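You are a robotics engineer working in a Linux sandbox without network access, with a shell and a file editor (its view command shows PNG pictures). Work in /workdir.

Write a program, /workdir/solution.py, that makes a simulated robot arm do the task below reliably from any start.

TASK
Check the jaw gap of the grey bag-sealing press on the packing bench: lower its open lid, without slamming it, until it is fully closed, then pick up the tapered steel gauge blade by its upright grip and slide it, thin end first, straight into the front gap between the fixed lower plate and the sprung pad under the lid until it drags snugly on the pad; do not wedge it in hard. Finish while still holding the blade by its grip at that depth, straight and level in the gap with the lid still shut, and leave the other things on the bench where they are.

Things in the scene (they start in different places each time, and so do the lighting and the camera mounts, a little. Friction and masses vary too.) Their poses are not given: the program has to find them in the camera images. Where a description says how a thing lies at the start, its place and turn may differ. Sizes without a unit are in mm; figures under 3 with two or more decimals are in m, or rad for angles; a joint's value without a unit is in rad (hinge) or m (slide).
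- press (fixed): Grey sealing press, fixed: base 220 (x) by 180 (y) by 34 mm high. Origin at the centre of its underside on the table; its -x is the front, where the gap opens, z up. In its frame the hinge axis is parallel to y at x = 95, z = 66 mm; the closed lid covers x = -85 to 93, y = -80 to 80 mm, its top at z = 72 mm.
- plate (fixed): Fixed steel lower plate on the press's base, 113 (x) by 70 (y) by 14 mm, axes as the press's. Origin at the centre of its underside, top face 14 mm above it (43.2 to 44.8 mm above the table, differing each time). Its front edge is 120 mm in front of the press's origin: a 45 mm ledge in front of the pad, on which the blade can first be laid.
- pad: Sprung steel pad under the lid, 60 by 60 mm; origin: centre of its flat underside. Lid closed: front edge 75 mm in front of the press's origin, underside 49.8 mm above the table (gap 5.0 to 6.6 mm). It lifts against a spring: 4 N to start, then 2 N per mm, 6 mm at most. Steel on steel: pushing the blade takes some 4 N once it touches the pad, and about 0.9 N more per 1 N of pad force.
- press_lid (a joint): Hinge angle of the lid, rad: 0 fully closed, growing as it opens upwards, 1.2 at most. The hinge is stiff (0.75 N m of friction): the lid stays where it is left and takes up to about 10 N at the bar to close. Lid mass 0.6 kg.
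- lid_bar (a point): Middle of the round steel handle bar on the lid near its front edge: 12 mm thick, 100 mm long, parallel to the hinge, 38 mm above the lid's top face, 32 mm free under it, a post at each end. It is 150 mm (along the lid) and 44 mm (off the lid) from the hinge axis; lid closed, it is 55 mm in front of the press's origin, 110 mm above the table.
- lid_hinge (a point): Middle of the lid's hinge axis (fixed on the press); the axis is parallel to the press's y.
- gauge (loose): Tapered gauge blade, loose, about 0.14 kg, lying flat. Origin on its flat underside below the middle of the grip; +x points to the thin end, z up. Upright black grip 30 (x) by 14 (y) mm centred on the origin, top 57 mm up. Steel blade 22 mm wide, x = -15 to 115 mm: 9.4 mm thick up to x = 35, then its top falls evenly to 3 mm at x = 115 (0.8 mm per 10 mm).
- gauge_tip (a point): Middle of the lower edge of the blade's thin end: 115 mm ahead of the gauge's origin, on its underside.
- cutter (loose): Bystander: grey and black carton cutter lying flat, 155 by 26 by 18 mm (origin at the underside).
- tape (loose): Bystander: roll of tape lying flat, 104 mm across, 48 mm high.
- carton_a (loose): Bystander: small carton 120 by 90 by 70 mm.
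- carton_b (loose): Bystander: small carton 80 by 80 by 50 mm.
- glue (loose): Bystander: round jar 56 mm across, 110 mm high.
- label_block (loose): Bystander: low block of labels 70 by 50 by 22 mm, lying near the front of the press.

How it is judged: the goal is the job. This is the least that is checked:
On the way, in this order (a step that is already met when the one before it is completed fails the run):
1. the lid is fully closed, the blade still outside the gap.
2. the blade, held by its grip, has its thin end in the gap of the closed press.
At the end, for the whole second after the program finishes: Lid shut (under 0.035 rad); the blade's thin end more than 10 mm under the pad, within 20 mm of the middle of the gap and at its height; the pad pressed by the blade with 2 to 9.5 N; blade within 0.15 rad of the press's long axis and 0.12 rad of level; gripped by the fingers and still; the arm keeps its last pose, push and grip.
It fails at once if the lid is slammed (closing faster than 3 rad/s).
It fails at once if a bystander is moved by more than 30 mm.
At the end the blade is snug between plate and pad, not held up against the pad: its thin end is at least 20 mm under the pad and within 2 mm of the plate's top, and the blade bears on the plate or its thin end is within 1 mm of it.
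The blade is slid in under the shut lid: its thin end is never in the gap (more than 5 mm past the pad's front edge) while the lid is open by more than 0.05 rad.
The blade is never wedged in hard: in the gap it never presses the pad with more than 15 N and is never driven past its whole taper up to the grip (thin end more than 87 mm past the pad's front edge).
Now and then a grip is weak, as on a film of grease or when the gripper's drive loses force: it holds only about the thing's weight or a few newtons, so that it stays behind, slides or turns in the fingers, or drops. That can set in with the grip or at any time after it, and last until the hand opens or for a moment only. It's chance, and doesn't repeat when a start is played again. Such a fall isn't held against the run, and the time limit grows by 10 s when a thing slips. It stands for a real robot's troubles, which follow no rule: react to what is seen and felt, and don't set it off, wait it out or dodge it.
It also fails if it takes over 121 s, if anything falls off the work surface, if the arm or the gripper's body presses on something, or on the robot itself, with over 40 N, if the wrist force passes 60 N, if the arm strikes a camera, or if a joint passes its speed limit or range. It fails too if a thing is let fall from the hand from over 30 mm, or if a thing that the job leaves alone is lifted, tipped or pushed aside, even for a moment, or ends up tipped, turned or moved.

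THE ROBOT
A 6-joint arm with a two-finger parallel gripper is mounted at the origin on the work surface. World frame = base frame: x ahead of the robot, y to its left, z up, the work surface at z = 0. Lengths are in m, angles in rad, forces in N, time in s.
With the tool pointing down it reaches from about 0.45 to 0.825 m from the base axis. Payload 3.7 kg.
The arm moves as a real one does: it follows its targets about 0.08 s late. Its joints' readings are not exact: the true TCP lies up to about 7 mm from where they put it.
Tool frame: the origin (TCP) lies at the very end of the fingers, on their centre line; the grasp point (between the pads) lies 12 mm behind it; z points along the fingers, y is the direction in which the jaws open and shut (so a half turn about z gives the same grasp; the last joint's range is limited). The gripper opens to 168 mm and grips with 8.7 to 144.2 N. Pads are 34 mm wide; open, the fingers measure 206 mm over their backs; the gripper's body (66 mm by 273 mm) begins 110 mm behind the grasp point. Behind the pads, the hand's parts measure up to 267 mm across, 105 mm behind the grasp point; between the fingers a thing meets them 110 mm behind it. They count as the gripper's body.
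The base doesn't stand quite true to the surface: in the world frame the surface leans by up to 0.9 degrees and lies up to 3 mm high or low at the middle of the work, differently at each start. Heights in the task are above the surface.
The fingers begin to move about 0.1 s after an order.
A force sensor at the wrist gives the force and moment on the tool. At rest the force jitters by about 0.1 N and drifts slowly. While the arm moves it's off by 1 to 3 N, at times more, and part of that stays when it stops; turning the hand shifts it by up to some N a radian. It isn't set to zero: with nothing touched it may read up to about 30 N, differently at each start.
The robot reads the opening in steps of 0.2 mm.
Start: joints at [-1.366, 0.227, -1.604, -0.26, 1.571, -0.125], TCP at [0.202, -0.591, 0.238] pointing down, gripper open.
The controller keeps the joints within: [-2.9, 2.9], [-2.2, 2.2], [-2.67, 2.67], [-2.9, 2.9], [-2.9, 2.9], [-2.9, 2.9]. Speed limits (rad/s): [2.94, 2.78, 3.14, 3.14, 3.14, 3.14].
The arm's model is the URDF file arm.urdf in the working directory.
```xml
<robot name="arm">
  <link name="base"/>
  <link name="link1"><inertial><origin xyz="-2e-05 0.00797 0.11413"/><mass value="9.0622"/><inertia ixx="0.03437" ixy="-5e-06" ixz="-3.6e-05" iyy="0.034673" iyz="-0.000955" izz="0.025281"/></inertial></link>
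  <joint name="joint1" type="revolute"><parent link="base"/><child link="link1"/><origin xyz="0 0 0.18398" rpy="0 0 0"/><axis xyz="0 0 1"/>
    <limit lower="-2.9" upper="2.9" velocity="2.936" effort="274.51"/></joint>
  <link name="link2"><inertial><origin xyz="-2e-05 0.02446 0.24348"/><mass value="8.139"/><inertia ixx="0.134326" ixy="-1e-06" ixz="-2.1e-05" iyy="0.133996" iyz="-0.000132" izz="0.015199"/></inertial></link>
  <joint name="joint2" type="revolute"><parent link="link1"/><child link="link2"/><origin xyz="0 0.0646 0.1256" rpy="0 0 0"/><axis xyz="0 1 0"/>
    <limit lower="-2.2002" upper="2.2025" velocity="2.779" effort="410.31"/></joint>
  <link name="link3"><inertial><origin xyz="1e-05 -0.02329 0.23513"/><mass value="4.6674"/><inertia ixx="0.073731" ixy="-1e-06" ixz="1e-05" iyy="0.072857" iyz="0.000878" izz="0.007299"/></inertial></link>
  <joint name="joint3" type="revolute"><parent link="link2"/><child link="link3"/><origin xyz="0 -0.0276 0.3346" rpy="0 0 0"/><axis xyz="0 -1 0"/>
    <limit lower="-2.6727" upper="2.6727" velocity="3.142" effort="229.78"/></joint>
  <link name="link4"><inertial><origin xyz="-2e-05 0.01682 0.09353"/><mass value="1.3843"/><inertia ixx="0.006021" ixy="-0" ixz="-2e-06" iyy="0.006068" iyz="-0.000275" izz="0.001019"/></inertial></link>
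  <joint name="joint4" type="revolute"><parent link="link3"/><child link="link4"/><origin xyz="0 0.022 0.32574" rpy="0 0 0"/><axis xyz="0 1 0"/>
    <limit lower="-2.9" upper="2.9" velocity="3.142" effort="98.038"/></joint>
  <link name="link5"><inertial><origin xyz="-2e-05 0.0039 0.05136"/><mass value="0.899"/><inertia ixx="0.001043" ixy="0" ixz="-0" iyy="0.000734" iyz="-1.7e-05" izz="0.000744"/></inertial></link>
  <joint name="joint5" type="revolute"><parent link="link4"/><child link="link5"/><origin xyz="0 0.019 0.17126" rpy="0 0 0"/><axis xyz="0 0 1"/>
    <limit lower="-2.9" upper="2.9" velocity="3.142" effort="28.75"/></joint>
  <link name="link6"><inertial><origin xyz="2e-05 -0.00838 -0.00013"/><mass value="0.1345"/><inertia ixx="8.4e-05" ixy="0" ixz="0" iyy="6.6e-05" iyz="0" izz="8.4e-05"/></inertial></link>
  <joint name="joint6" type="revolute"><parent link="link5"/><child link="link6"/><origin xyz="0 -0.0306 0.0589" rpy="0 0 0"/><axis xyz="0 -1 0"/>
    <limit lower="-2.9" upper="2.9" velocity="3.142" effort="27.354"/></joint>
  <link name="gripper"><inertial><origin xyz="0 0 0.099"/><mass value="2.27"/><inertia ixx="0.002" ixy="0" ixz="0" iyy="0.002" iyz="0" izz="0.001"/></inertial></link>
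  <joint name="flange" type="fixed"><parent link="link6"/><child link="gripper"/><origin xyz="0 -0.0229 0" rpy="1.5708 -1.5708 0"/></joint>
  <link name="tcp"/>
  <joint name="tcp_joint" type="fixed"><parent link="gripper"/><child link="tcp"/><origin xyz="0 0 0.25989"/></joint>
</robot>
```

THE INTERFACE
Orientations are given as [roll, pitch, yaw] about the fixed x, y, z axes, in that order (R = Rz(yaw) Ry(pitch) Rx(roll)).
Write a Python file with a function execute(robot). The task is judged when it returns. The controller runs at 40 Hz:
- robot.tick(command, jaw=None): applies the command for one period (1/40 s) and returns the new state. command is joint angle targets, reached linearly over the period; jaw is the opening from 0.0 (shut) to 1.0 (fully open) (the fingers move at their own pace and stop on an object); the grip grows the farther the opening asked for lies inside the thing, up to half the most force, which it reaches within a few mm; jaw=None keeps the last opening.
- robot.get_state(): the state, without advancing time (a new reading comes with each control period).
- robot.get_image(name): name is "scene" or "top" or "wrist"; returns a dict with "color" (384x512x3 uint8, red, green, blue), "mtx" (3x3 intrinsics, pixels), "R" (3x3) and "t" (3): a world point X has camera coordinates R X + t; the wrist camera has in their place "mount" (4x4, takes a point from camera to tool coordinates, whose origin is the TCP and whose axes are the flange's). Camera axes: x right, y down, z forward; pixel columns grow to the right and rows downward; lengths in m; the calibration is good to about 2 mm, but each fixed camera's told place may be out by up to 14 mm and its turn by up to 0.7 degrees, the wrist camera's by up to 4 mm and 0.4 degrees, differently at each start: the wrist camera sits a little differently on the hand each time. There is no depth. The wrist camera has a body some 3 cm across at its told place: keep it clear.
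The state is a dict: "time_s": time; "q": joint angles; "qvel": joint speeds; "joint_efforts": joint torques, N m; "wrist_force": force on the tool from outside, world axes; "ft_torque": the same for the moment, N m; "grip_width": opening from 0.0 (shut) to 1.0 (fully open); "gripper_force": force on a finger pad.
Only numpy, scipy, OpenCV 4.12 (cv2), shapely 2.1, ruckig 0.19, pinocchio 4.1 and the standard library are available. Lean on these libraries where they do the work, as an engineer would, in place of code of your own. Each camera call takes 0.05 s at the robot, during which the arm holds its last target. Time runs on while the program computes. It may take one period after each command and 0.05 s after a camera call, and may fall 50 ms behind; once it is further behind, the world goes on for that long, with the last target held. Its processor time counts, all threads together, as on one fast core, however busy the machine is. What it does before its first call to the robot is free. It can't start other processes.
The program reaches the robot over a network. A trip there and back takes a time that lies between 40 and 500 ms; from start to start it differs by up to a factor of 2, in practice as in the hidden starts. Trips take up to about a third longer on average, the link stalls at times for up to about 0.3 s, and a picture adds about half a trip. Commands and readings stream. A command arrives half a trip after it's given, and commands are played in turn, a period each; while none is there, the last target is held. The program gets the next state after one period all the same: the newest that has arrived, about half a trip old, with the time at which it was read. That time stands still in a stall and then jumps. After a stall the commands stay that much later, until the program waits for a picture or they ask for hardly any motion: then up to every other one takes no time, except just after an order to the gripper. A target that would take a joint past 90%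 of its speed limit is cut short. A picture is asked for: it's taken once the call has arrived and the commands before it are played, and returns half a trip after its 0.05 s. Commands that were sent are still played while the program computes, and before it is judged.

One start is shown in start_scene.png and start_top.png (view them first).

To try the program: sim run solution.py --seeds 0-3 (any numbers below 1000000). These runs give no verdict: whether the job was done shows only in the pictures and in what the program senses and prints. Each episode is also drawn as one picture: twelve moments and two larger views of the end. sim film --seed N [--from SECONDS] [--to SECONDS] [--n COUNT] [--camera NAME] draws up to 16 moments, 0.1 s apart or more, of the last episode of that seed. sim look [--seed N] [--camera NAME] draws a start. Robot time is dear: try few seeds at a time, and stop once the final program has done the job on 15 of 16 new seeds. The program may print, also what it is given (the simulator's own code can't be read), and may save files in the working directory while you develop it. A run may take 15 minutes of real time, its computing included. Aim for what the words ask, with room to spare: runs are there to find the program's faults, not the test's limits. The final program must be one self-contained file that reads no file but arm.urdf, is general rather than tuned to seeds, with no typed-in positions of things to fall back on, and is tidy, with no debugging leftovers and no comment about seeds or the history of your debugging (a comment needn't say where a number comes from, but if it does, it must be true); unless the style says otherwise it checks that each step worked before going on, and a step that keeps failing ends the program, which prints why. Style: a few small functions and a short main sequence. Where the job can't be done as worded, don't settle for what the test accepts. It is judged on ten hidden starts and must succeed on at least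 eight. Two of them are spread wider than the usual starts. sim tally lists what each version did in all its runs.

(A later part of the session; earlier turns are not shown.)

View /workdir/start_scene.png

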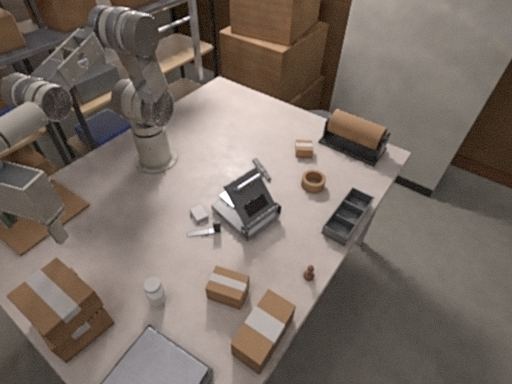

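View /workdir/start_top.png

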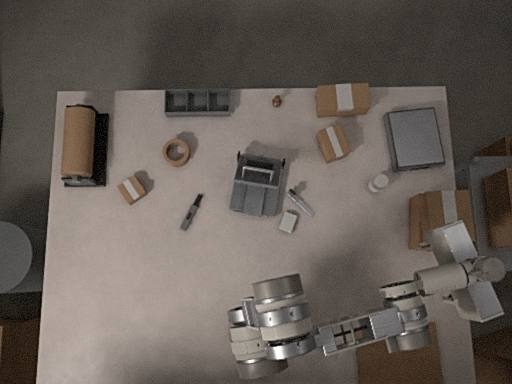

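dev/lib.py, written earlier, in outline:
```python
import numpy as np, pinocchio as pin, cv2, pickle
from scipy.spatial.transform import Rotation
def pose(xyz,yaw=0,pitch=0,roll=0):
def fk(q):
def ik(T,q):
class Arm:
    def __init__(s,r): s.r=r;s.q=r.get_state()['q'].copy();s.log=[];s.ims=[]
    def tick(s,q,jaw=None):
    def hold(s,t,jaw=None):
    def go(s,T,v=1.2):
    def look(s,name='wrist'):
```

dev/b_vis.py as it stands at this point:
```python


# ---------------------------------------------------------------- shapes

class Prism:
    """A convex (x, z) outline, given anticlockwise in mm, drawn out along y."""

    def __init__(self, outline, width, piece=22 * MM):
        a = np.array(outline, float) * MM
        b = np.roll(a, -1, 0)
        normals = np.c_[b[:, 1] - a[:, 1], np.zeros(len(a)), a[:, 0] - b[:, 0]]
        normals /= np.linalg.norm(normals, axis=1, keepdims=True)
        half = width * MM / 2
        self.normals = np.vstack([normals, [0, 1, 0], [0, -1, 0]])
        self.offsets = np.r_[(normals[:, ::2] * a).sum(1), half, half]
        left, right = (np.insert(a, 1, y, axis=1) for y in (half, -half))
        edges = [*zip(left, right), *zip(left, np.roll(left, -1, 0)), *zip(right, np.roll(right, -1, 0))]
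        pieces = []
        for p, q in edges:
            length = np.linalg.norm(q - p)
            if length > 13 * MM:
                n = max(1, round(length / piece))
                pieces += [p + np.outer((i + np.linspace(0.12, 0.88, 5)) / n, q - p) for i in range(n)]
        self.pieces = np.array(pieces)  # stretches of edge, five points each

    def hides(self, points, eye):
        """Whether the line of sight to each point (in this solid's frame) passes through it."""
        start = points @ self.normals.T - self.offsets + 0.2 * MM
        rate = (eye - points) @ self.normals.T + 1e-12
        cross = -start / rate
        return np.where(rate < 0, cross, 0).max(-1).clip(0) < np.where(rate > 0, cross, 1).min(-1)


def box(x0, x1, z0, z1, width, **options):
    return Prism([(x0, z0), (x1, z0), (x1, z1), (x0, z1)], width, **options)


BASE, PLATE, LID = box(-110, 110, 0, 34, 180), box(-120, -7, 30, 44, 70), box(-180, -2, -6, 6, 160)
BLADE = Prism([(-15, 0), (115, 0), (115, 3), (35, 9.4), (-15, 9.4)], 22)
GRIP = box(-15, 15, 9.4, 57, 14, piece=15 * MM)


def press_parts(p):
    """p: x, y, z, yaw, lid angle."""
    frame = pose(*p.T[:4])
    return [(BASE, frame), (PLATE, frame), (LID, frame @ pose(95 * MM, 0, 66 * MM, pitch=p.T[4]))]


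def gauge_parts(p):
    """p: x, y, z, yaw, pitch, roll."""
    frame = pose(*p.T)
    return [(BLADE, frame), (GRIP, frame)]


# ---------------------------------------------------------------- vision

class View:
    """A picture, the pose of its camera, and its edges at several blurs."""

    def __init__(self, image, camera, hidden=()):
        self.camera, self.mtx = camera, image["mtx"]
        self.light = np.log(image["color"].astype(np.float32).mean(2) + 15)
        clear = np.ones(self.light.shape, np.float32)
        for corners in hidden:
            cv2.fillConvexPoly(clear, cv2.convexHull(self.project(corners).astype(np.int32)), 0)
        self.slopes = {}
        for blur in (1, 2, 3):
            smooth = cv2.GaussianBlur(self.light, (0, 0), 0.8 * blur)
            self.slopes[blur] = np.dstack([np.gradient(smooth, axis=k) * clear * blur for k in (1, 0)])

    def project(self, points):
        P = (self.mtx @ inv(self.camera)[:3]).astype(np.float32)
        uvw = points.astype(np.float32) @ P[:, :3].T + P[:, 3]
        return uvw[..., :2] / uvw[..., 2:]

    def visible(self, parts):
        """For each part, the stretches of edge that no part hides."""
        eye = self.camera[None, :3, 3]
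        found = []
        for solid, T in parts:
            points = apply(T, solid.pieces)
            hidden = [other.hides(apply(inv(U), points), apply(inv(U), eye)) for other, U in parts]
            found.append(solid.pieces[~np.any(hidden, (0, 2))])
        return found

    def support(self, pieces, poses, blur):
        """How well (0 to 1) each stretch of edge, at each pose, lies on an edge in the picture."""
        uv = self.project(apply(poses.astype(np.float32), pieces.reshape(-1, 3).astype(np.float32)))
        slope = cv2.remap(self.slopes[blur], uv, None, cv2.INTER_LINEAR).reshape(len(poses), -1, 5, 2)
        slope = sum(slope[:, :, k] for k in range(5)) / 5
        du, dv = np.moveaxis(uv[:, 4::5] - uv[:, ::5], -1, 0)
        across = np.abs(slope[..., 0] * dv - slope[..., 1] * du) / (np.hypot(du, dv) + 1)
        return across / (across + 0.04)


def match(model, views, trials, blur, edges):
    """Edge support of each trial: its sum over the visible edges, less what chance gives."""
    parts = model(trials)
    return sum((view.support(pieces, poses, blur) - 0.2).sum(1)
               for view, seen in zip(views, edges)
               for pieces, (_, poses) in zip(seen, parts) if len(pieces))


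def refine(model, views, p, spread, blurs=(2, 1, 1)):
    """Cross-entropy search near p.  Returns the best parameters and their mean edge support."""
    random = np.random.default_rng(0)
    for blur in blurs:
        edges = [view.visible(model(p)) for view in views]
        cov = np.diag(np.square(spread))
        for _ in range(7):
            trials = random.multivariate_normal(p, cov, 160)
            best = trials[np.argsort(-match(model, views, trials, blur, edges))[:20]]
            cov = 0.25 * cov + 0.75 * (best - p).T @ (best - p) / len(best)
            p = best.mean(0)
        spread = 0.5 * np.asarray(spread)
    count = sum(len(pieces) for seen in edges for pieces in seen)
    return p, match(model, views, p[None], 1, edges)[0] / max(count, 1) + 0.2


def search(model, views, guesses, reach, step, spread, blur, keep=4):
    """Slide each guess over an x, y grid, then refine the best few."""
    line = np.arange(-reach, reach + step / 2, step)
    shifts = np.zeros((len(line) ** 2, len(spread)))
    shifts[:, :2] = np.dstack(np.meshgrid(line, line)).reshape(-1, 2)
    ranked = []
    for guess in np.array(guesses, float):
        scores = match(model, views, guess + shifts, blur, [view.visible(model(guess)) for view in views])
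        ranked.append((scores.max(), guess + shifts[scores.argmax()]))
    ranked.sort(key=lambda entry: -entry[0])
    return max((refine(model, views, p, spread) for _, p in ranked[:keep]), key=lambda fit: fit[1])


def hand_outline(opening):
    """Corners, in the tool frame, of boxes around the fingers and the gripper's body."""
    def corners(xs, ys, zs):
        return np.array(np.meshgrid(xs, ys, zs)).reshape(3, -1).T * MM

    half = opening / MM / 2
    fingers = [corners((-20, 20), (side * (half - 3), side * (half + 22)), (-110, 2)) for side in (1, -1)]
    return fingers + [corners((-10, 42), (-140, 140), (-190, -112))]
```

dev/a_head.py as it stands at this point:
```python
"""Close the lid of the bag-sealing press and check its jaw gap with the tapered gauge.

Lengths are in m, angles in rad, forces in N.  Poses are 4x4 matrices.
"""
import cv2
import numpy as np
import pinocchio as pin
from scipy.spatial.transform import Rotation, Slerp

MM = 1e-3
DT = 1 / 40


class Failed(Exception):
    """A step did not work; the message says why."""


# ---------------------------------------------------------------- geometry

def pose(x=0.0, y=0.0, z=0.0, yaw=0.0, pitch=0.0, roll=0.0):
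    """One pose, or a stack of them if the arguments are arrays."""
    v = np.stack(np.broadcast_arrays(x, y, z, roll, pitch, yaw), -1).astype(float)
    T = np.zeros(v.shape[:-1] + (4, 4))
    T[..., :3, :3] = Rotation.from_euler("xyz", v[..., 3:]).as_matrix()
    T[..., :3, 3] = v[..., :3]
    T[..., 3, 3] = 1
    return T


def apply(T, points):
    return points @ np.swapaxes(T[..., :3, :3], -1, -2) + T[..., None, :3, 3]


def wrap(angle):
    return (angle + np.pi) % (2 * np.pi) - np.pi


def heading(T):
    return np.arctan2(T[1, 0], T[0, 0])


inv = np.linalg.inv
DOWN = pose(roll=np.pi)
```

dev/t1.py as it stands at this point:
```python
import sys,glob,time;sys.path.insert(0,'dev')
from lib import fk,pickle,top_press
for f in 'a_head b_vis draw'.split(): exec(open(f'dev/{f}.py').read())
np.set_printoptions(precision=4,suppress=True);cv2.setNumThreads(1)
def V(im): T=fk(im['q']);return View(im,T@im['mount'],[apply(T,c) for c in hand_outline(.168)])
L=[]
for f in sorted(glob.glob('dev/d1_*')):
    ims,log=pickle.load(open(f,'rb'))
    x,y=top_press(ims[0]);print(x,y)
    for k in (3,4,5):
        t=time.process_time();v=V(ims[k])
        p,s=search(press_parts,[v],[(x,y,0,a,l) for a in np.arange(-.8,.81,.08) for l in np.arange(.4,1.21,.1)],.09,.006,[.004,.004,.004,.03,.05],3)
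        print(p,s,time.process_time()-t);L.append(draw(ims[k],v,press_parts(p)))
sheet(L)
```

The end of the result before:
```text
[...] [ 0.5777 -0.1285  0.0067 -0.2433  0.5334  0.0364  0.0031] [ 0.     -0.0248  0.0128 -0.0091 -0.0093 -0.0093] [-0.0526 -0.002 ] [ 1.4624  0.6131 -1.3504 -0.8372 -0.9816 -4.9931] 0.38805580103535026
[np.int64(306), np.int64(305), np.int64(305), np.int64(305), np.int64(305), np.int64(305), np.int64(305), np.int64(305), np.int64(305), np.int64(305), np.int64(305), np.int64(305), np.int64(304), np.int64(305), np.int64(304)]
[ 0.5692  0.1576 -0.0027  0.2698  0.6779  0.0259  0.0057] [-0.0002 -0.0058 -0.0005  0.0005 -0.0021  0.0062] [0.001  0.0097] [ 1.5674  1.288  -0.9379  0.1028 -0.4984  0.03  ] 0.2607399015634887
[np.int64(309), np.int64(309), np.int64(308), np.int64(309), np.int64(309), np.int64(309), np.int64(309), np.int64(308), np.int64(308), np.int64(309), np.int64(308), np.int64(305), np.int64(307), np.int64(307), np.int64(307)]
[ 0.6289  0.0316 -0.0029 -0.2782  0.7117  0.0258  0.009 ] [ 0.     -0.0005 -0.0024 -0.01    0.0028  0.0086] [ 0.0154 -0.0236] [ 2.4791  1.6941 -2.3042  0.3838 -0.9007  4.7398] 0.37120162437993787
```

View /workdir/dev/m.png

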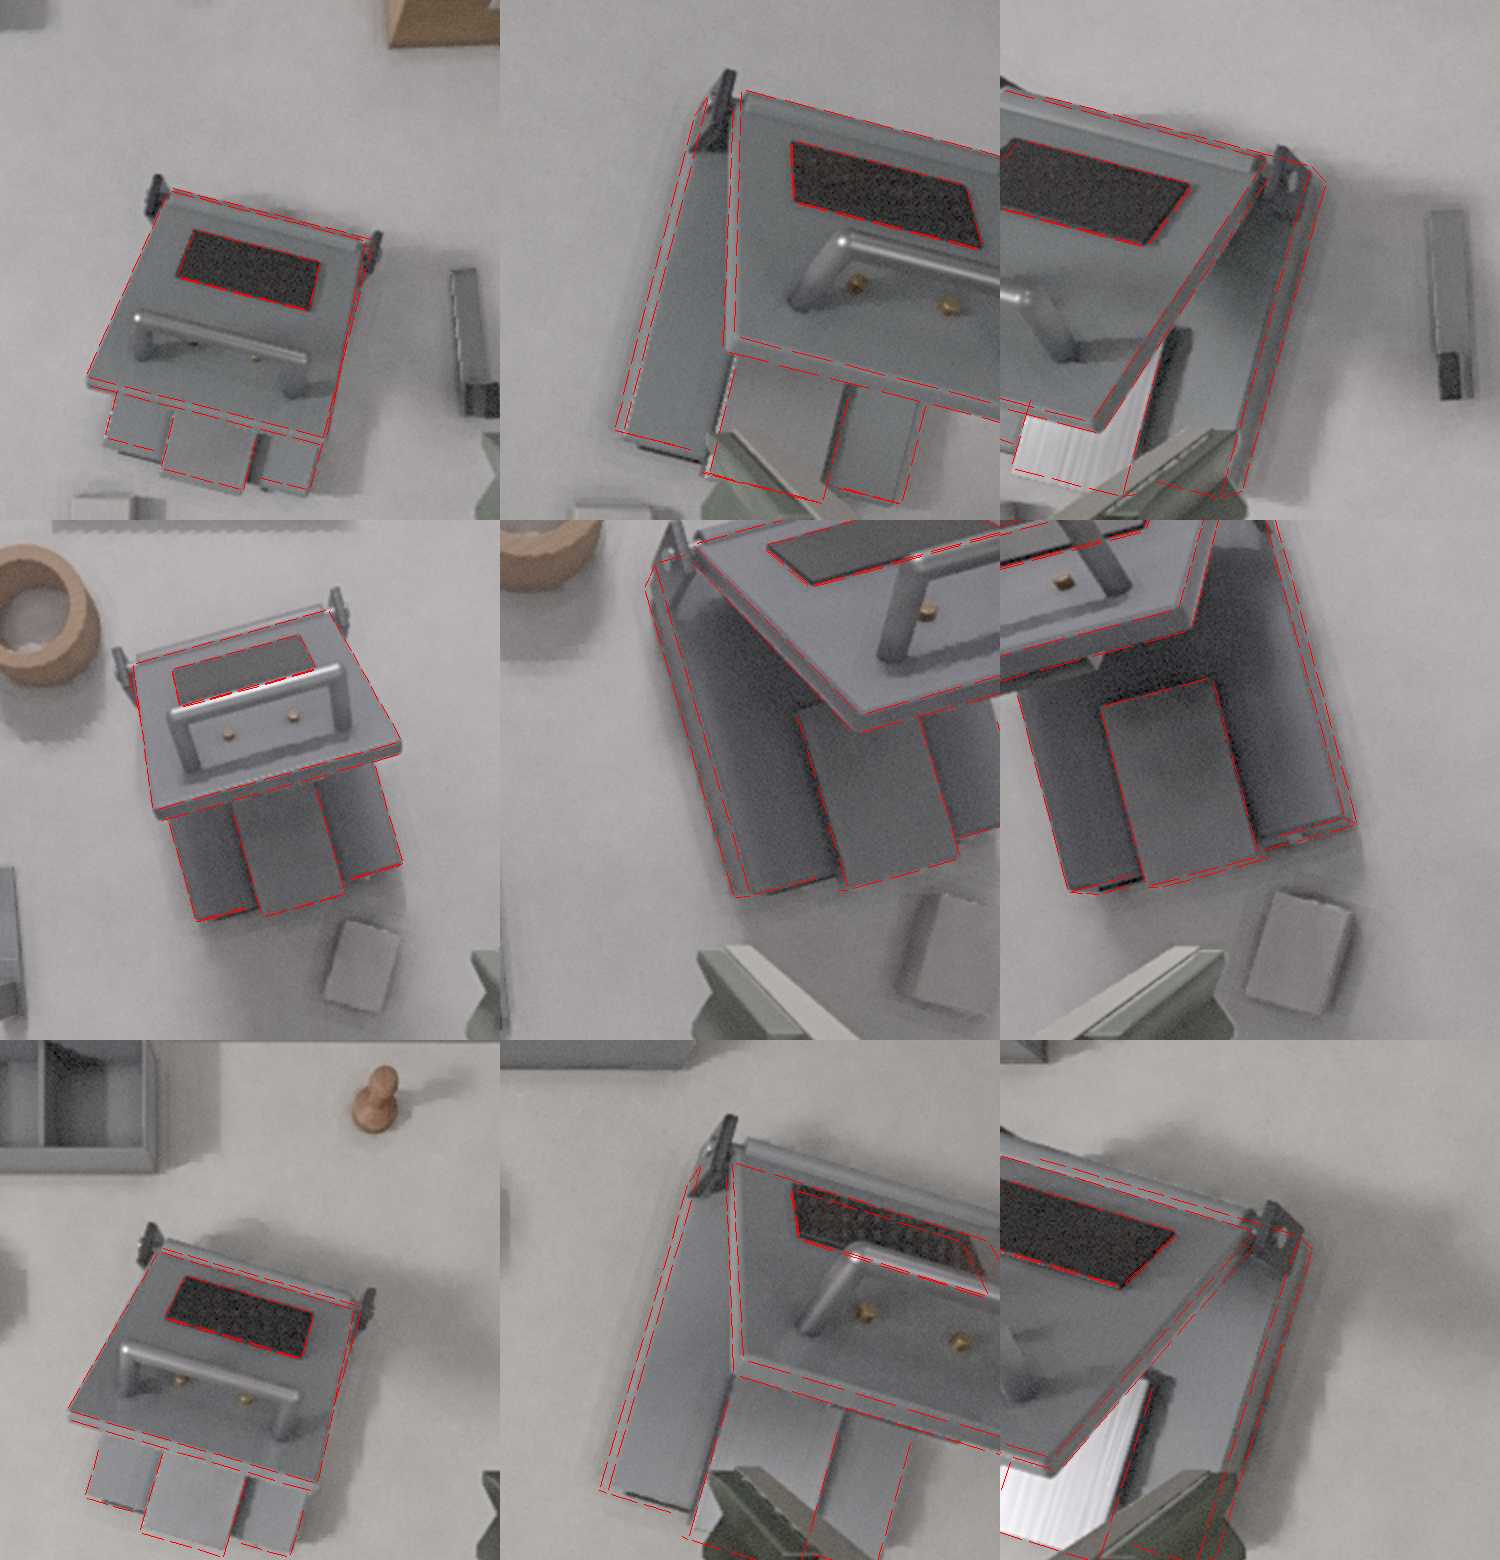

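```bash
cd /workdir; python3 - <<'E'
import re
s=open('dev/b_vis.py').read()
s=s.replace('''        self.pieces = np.array(pieces)  # stretches of edge, five points each
''','''        self.pieces = np.array(pieces)

    def edges(self, eye):
        """Short stretches of the solid's edges, as POINTS points each."""
        return self.pieces
''')
s=s.replace("np.linspace(0.12, 0.88, 5)","np.linspace(0.17, 0.83, POINTS)").replace("class Prism:","POINTS = 3\n\n\nclass Prism:")
s=s.replace('''def box(''','''class Rod(Prism):
    """A cylinder along y: its edges are where the line of sight grazes it."""

    def __init__(self, x, z, radius, width):
        turn = np.arange(8) * np.pi / 4
        super().__init__(np.c_[x + radius * np.cos(turn), z + radius * np.sin(turn)], width)
        self.axis = np.zeros((6 * POINTS, 3)) + (x * MM, 0, z * MM)
        self.axis[:, 1] = np.linspace(-0.45, 0.45, len(self.axis)) * width * MM
        self.radius = radius * MM

    def edges(self, eye):
        side = np.cross(eye[0] - self.axis[0], (0, 1, 0))
        side *= self.radius / np.linalg.norm(side)
        return np.r_[self.axis + side, self.axis - side].reshape(-1, POINTS, 3)


def box(''')
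s=s.replace("BASE, PLATE, LID = box(-110, 110, 0, 34, 180), box(-120, -7, 30, 44, 70), box(-180, -2, -6, 6, 160)",
"""# The base and the lid are drawn 1 mm small all round, for their rounded edges.
BASE, PLATE = box(-109, 109, 1, 33, 178), box(-120, -7, 30, 44, 70)
LID = [box(-179, -2, -5, 5, 158), box(-80, -30, 6, 7, 100), Rod(0, 0, 8, 150), Rod(-150, 44, 6, 100)]""")
s=s.replace("""    return [(BASE, frame), (PLATE, frame), (LID, frame @ pose(95 * MM, 0, 66 * MM, pitch=p.T[4]))]""","""    hinge = frame @ pose(95 * MM, 0, 66 * MM, pitch=p.T[4])
    return [(BASE, frame), (PLATE, frame)] + [(solid, hinge) for solid in LID]""")
s=s.replace("""            points = apply(T, solid.pieces)
""","""            pieces = solid.edges(apply(inv(T), eye))
            points = apply(T, pieces)
""").replace("found.append(solid.pieces[","found.append(pieces[")
s=s.replace("""        uv = self.project(apply(poses.astype(np.float32), pieces.reshape(-1, 3).astype(np.float32)))
""","""        P = (self.mtx @ inv(self.camera)[:3] @ poses).astype(np.float32)
        points = np.insert(pieces.transpose(2, 1, 0).reshape(3, -1), 3, 1, axis=0).astype(np.float32)
        u, v, w = (P[:, k] @ points for k in range(3))
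        u, v, n = u / w, v / w, len(pieces)
""")
a=s.index("        slope = cv2.remap");b=s.index("        return across /")
s=s[:a]+"""        gu, gv = (cv2.remap(slope, u, v, cv2.INTER_LINEAR).reshape(-1, POINTS, n).mean(1)
                  for slope in self.slopes[blur])
        du, dv = u[:, -n:] - u[:, :n], v[:, -n:] - v[:, :n]
        across = np.abs(gu * dv - gv * du) / (np.sqrt(du * du + dv * dv) + 1)
"""+s[b:]
s=s.replace("np.dstack([np.gradient(smooth, axis=k) * clear * blur for k in (1, 0)])","[np.gradient(smooth, axis=k) * clear * blur for k in (1, 0)]")
open('dev/b_vis.py','w').write(s)
s=open('dev/a_head.py').read()
a=s.index("    v = np.stack");b=s.index("    return T\n")
s=s[:a]+"""    x, y, z, yaw, pitch, roll = np.broadcast_arrays(x, y, z, yaw, pitch, roll)
    (ca, cb, cc), (sa, sb, sc) = np.cos([yaw, pitch, roll]), np.sin([yaw, pitch, roll])
    T = np.array([[ca * cb, ca * sb * sc - sa * cc, ca * sb * cc + sa * sc, x],
                  [sa * cb, sa * sb * sc + ca * cc, sa * sb * cc - ca * sc, y],
                  [-sb, cb * sc, cb * cc, z],
                  [0 * x, 0 * x, 0 * x, 0 * x + 1]])
    return np.moveaxis(T, (0, 1), (-2, -1))
"""+s[b+len("    return T\n"):]
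open('dev/a_head.py','w').write(s)
E
sed -i 's/np.arange(-.8,.81,.08) for l in np.arange(.4,1.21,.1)\],.09,.006,\[.004,.004,.004,.03,.05\],3)/np.arange(-.7,.71,.1) for l in np.arange(.36,1.21,.12)],.09,.007,[.004,.004,.003,.03,.05],3,6)/' dev/t1.py
cat >> dev/t1.py <<'E'
ims,log=pickle.load(open(sorted(glob.glob('dev/d1_*'))[1],'rb'));print(ims[4]['q'],ims[4]['qc'])
E
OMP_NUM_THREADS=1 python3 dev/t1.py
```

View /workdir/dev/m.png

```text
0.5760000000000002 -0.1499999999999998
[ 0.553  -0.1323 -0.0115 -0.2409  0.6305] 0.6023537 2.1171427740000004
[ 0.5564 -0.1304 -0.0101 -0.2511  0.5831] 0.59245616 2.260666735
[ 0.5522 -0.1323 -0.005  -0.2442  0.6158] 0.5949521 2.0682898969999997
0.5000000000000001 0.16200000000000048
[ 0.5609  0.1564 -0.0021  0.2684  0.7073] 0.6586756 2.1863061880000005
[ 0.5615  0.1552 -0.0091  0.2641  0.72  ] 0.65427744 2.1838602629999997
[ 0.5101  0.1421 -0.0054  0.2676  1.1171] 0.45378822 2.1634233920000003
0.6600000000000003 0.006000000000000338
[ 0.6277  0.0311 -0.0026 -0.2924  0.7251] 0.5842982 2.009744082000001
[ 0.6292  0.0308 -0.004  -0.2894  0.7168] 0.5555994 1.3675409920000003
[ 0.6283  0.0306 -0.0021 -0.2866  0.7217] 0.6283821 1.9520572680000008
[ 0.3169 -0.766  -2.6722 -0.7891  1.4349  0.2872] [ 0.3169 -0.7668 -2.6963 -0.7891  1.4348  0.2871]
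```

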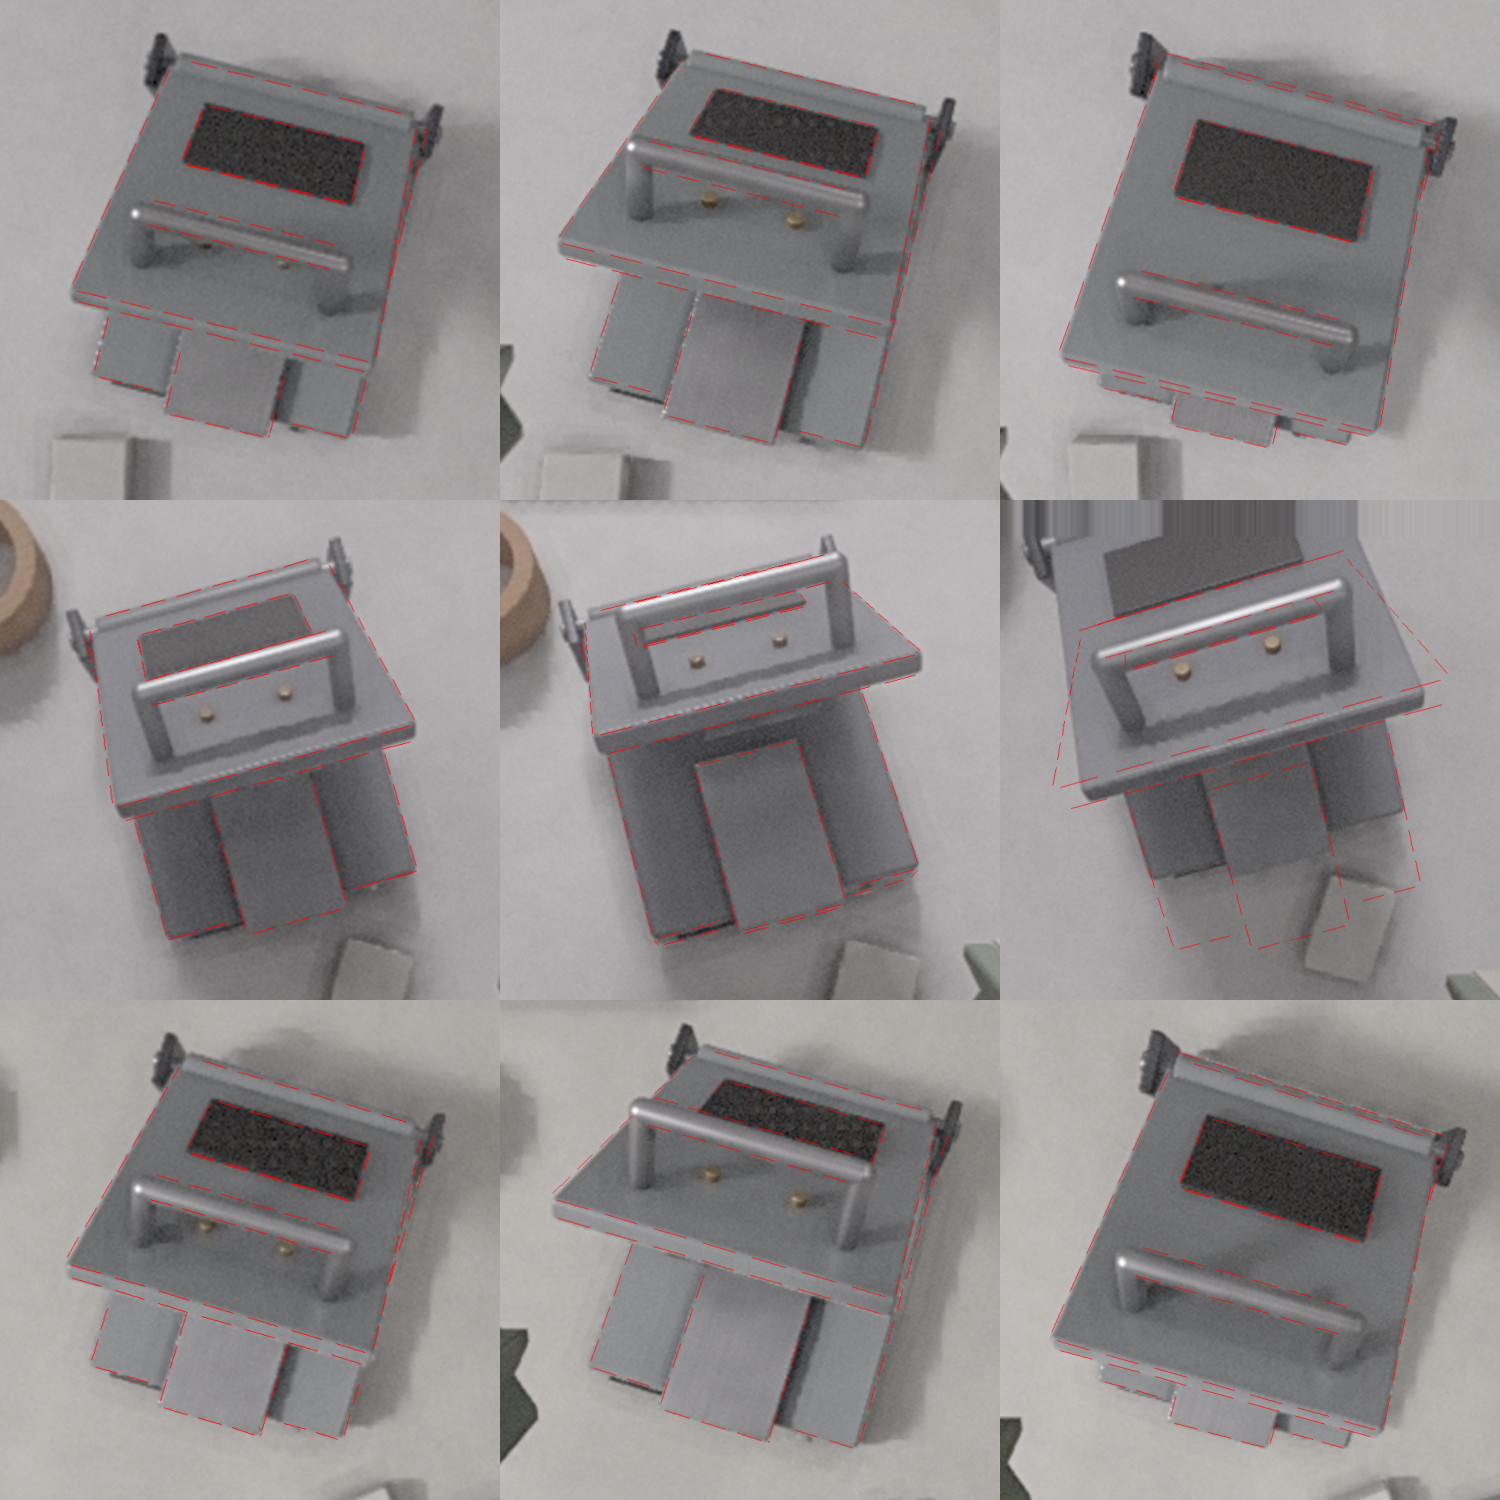

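```bash
cd /workdir; python3 -c "
import sys;sys.path.insert(0,'dev')
from lib import *
np.set_printoptions(precision=2,suppress=True,linewidth=150)
for pitch in (0,.15,.3,-.27):
 for z in (.025,.07,.12,.2,.3):
  q=np.array([0,.2,-1.6,-.26,1.57,0]);o=[]
  for r in np.arange(.6,.2,-.005):
    q=ik(pose([r,0,z],0,pitch)@DOWN,q)
    if q[2]<-2.62:break
  r0=r;q0=q;q=np.array([0,.2,-1.6,-.26,1.57,0])
  for r in np.arange(.6,1.1,.005):
    try:q=ik(pose([r,0,z],0,pitch)@DOWN,q)
    except: break
    if q[2]>-.5:break
  print(pitch,z,round(r0,3),q0,round(r,3))
"
```

```text
0 0.025 0.405 [-0.19  0.14 -2.62 -1.19  1.57 -0.19] 0.875
0 0.07 0.39 [-0.2  -0.14 -2.62 -0.91  1.57 -0.2 ] 0.87
0 0.12 0.355 [-0.22 -0.51 -2.62 -0.54  1.57 -0.22] 0.865
0 0.2 0.205 [-0.39 -1.41 -2.5   0.48  1.57 -0.39] 0.845
0 0.3 0.205 [-0.39 -1.2  -2.18  0.59  1.57 -0.39] 0.8
0.15 0.025 0.345 [-0.2  -0.05 -2.63 -0.86  1.54 -0.2 ] 0.825
0.15 0.07 0.32 [-0.21 -0.36 -2.63 -0.55  1.54 -0.21] 0.82
0.15 0.12 0.26 [-0.26 -0.84 -2.63 -0.07  1.53 -0.25] 0.81
0.15 0.2 0.205 [-0.31 -1.12 -2.42  0.42  1.52 -0.31] 0.78
0.15 0.3 0.205 [-0.31 -0.98 -2.08  0.61  1.52 -0.31] 0.735
0.3 0.025 0.285 [-0.21 -0.19 -2.62 -0.57  1.51 -0.2 ] 0.77
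0.3 0.07 0.25 [-0.23 -0.53 -2.62 -0.23  1.5  -0.22] 0.76
0.3 0.12 0.205 [-0.27 -0.87 -2.57  0.17  1.49 -0.25] 0.75
0.3 0.2 0.205 [-0.27 -0.87 -2.32  0.42  1.49 -0.25] 0.72
0.3 0.3 0.205 [-0.27 -0.79 -1.98  0.66  1.49 -0.25] 0.665
-0.27 0.025 0.475 [-0.2   0.57 -2.63 -1.89  1.62 -0.19] 0.95
-0.27 0.07 0.48 [-0.2   0.29 -2.63 -1.62  1.62 -0.19] 0.95
-0.27 0.12 0.475 [-0.2  -0.   -2.62 -1.31  1.62 -0.19] 0.95
-0.27 0.2 0.42 [-0.23 -0.59 -2.62 -0.72  1.63 -0.23] 0.94
-0.27 0.3 0.205 [-0.7  -1.6  -2.27  0.69  1.74 -0.68] 0.91
```

```bash
cd /workdir; cat >> dev/b_vis.py <<'E'


def bench_map(view, height):
    """The picture laid flat on a level plane: x, y and log brightness on a 4 mm grid."""
    x, y = np.meshgrid(np.arange(0.2, 1.0, 4 * MM), np.arange(-0.7, 0.7, 4 * MM), indexing="ij")
    uv = view.project(np.dstack([x, y, 0 * x + height]))
    return x, y, cv2.remap(view.light, uv, None, cv2.INTER_LINEAR, borderMode=cv2.BORDER_REPLICATE)


def spot_press(view):
    """Middle of the darkest press-sized patch within the arm's reach."""
    x, y, light = bench_map(view, 0.06)
    patch = cv2.blur(light, (42, 48))
    patch[(x < 0.42) | (np.hypot(x, y) > 0.82)] = np.inf
    return x.flat[patch.argmin()], y.flat[patch.argmin()]


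def spot_grips(view, press):
    """Places of small black things within reach and off the press, blackest first."""
    x, y, light = bench_map(view, 0.035)
    light = cv2.GaussianBlur(light, (0, 0), 1.2)
    dark = cv2.morphologyEx(light, cv2.MORPH_BLACKHAT, np.ones((13, 13), np.uint8))
    local = np.abs(apply(inv(press), np.dstack([x, y, 0 * x])))
    dark[(local[..., 0] < 0.14) & (local[..., 1] < 0.115)] = 0
    dark[(x < 0.33) | (np.hypot(x, y) < 0.4) | (np.hypot(x, y) > 0.84)] = 0
    spots = []
    while len(spots) < 4:
        k = dark.argmax()
        spots.append((x.flat[k], y.flat[k], dark.flat[k]))
        dark[np.hypot(x - x.flat[k], y - y.flat[k]) < 0.05] = 0
    return spots
E
cat > dev/t4.py <<'E'
import sys,glob,time;sys.path.insert(0,'dev')
from lib import fk,pickle,top_press
for f in 'a_head b_vis draw'.split(): exec(open(f'dev/{f}.py').read())
np.set_printoptions(precision=4,suppress=True);cv2.setNumThreads(1)
def V(im): T=fk(im['q']);return View(im,T@im['mount'],[apply(T,c) for c in hand_outline(.168)])
def TV(im): E=np.eye(4);E[:3,:3]=im['R'];E[:3,3]=im['t'];return View(im,inv(E))
L=[]
G=[[ 0.5561,-0.1326,-0.0024,-0.2601,0.5914],[0.5623,0.1565,-0.0052,0.2588,0.7097],[ 0.627,0.0317,-0.0057,-0.2885,0.7445]]
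for f,g in zip(sorted(glob.glob('dev/d1_*')),G):
    ims,log=pickle.load(open(f,'rb'));tv=TV(ims[0])
    print(spot_press(tv),g)
    p,s=search(press_parts,[tv],[g],.04,.004,[.003,.003,0,0,0],1,1);print('top',p-g,s)
    S=spot_grips(tv,pose(*p[:4]));print(np.array(S))
    for x,y,_ in S[:3]:
        v=V(ims[6 if y>g[1] else 7]);t=time.process_time()
        p,s=search(gauge_parts,[v],[(x,y,0,a,0,0) for a in np.arange(0,6.28,.07)],.04,.003,[.002,.002,.002,.03,0,0],2,6)
        print(p,s,time.process_time()-t);L.append(draw(ims[6 if y>g[1] else 7],v,gauge_parts(p)))
sheet(L)
E
OMP_NUM_THREADS=1 python3 dev/t4.py
```

View /workdir/dev/m.png

```text
(np.float64(0.5760000000000003), np.float64(-0.15199999999999947)) [0.5561, -0.1326, -0.0024, -0.2601, 0.5914]
top [0.0235 0.0025 0.     0.     0.    ] 0.5918071
[[ 0.544   0.316   1.0553]
 [ 0.532  -0.34    0.995 ]
 [ 0.492   0.284   0.9343]
 [ 0.704   0.3     0.7717]]
[ 0.5322  0.306  -0.0121  3.7032  0.      0.    ] 0.44847095 0.4757285750000001
[ 0.51   -0.3373  0.0006  6.3172  0.      0.    ] 0.52834976 0.49596737
[ 0.5323  0.3055 -0.0112  3.7021  0.      0.    ] 0.44856942 0.4884443760000001
(np.float64(0.4960000000000003), np.float64(0.1640000000000008)) [0.5623, 0.1565, -0.0052, 0.2588, 0.7097]
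top [-0.004   0.0234  0.      0.     -0.    ] 0.68229645
[[ 0.492  -0.26    1.0503]
 [ 0.432  -0.252   0.88  ]
 [ 0.36    0.4     0.8462]
 [ 0.504   0.432   0.759 ]]
[ 0.504  -0.2854 -0.015   3.2131  0.      0.    ] 0.38447312 0.41129143499999987
[ 0.4394 -0.274  -0.0133  6.0589  0.      0.    ] 0.44033822 0.49304440100000013
[0.3633 0.3746 0.01   0.0591 0.     0.    ] 0.44084954 0.485738177
(np.float64(0.6600000000000004), np.float64(6.661338147750939e-16)) [0.627, 0.0317, -0.0057, -0.2885, 0.7445]
top [ 0.0158 -0.001   0.      0.      0.    ] 0.6131665
[[ 0.528   0.308   0.9424]
 [ 0.448  -0.124   0.8926]
 [ 0.444   0.3     0.7423]
 [ 0.756   0.32    0.7164]]
[ 0.5169  0.3107 -0.0401  1.832   0.      0.    ] 0.28003818 0.4381466989999998
[ 0.5256 -0.0572 -0.003  -0.2633  0.      0.    ] 0.27023584 0.48498568499999983
[ 0.5312  0.3578 -0.0081  0.7637  0.      0.    ] 0.1972479 0.4613648690000005
```

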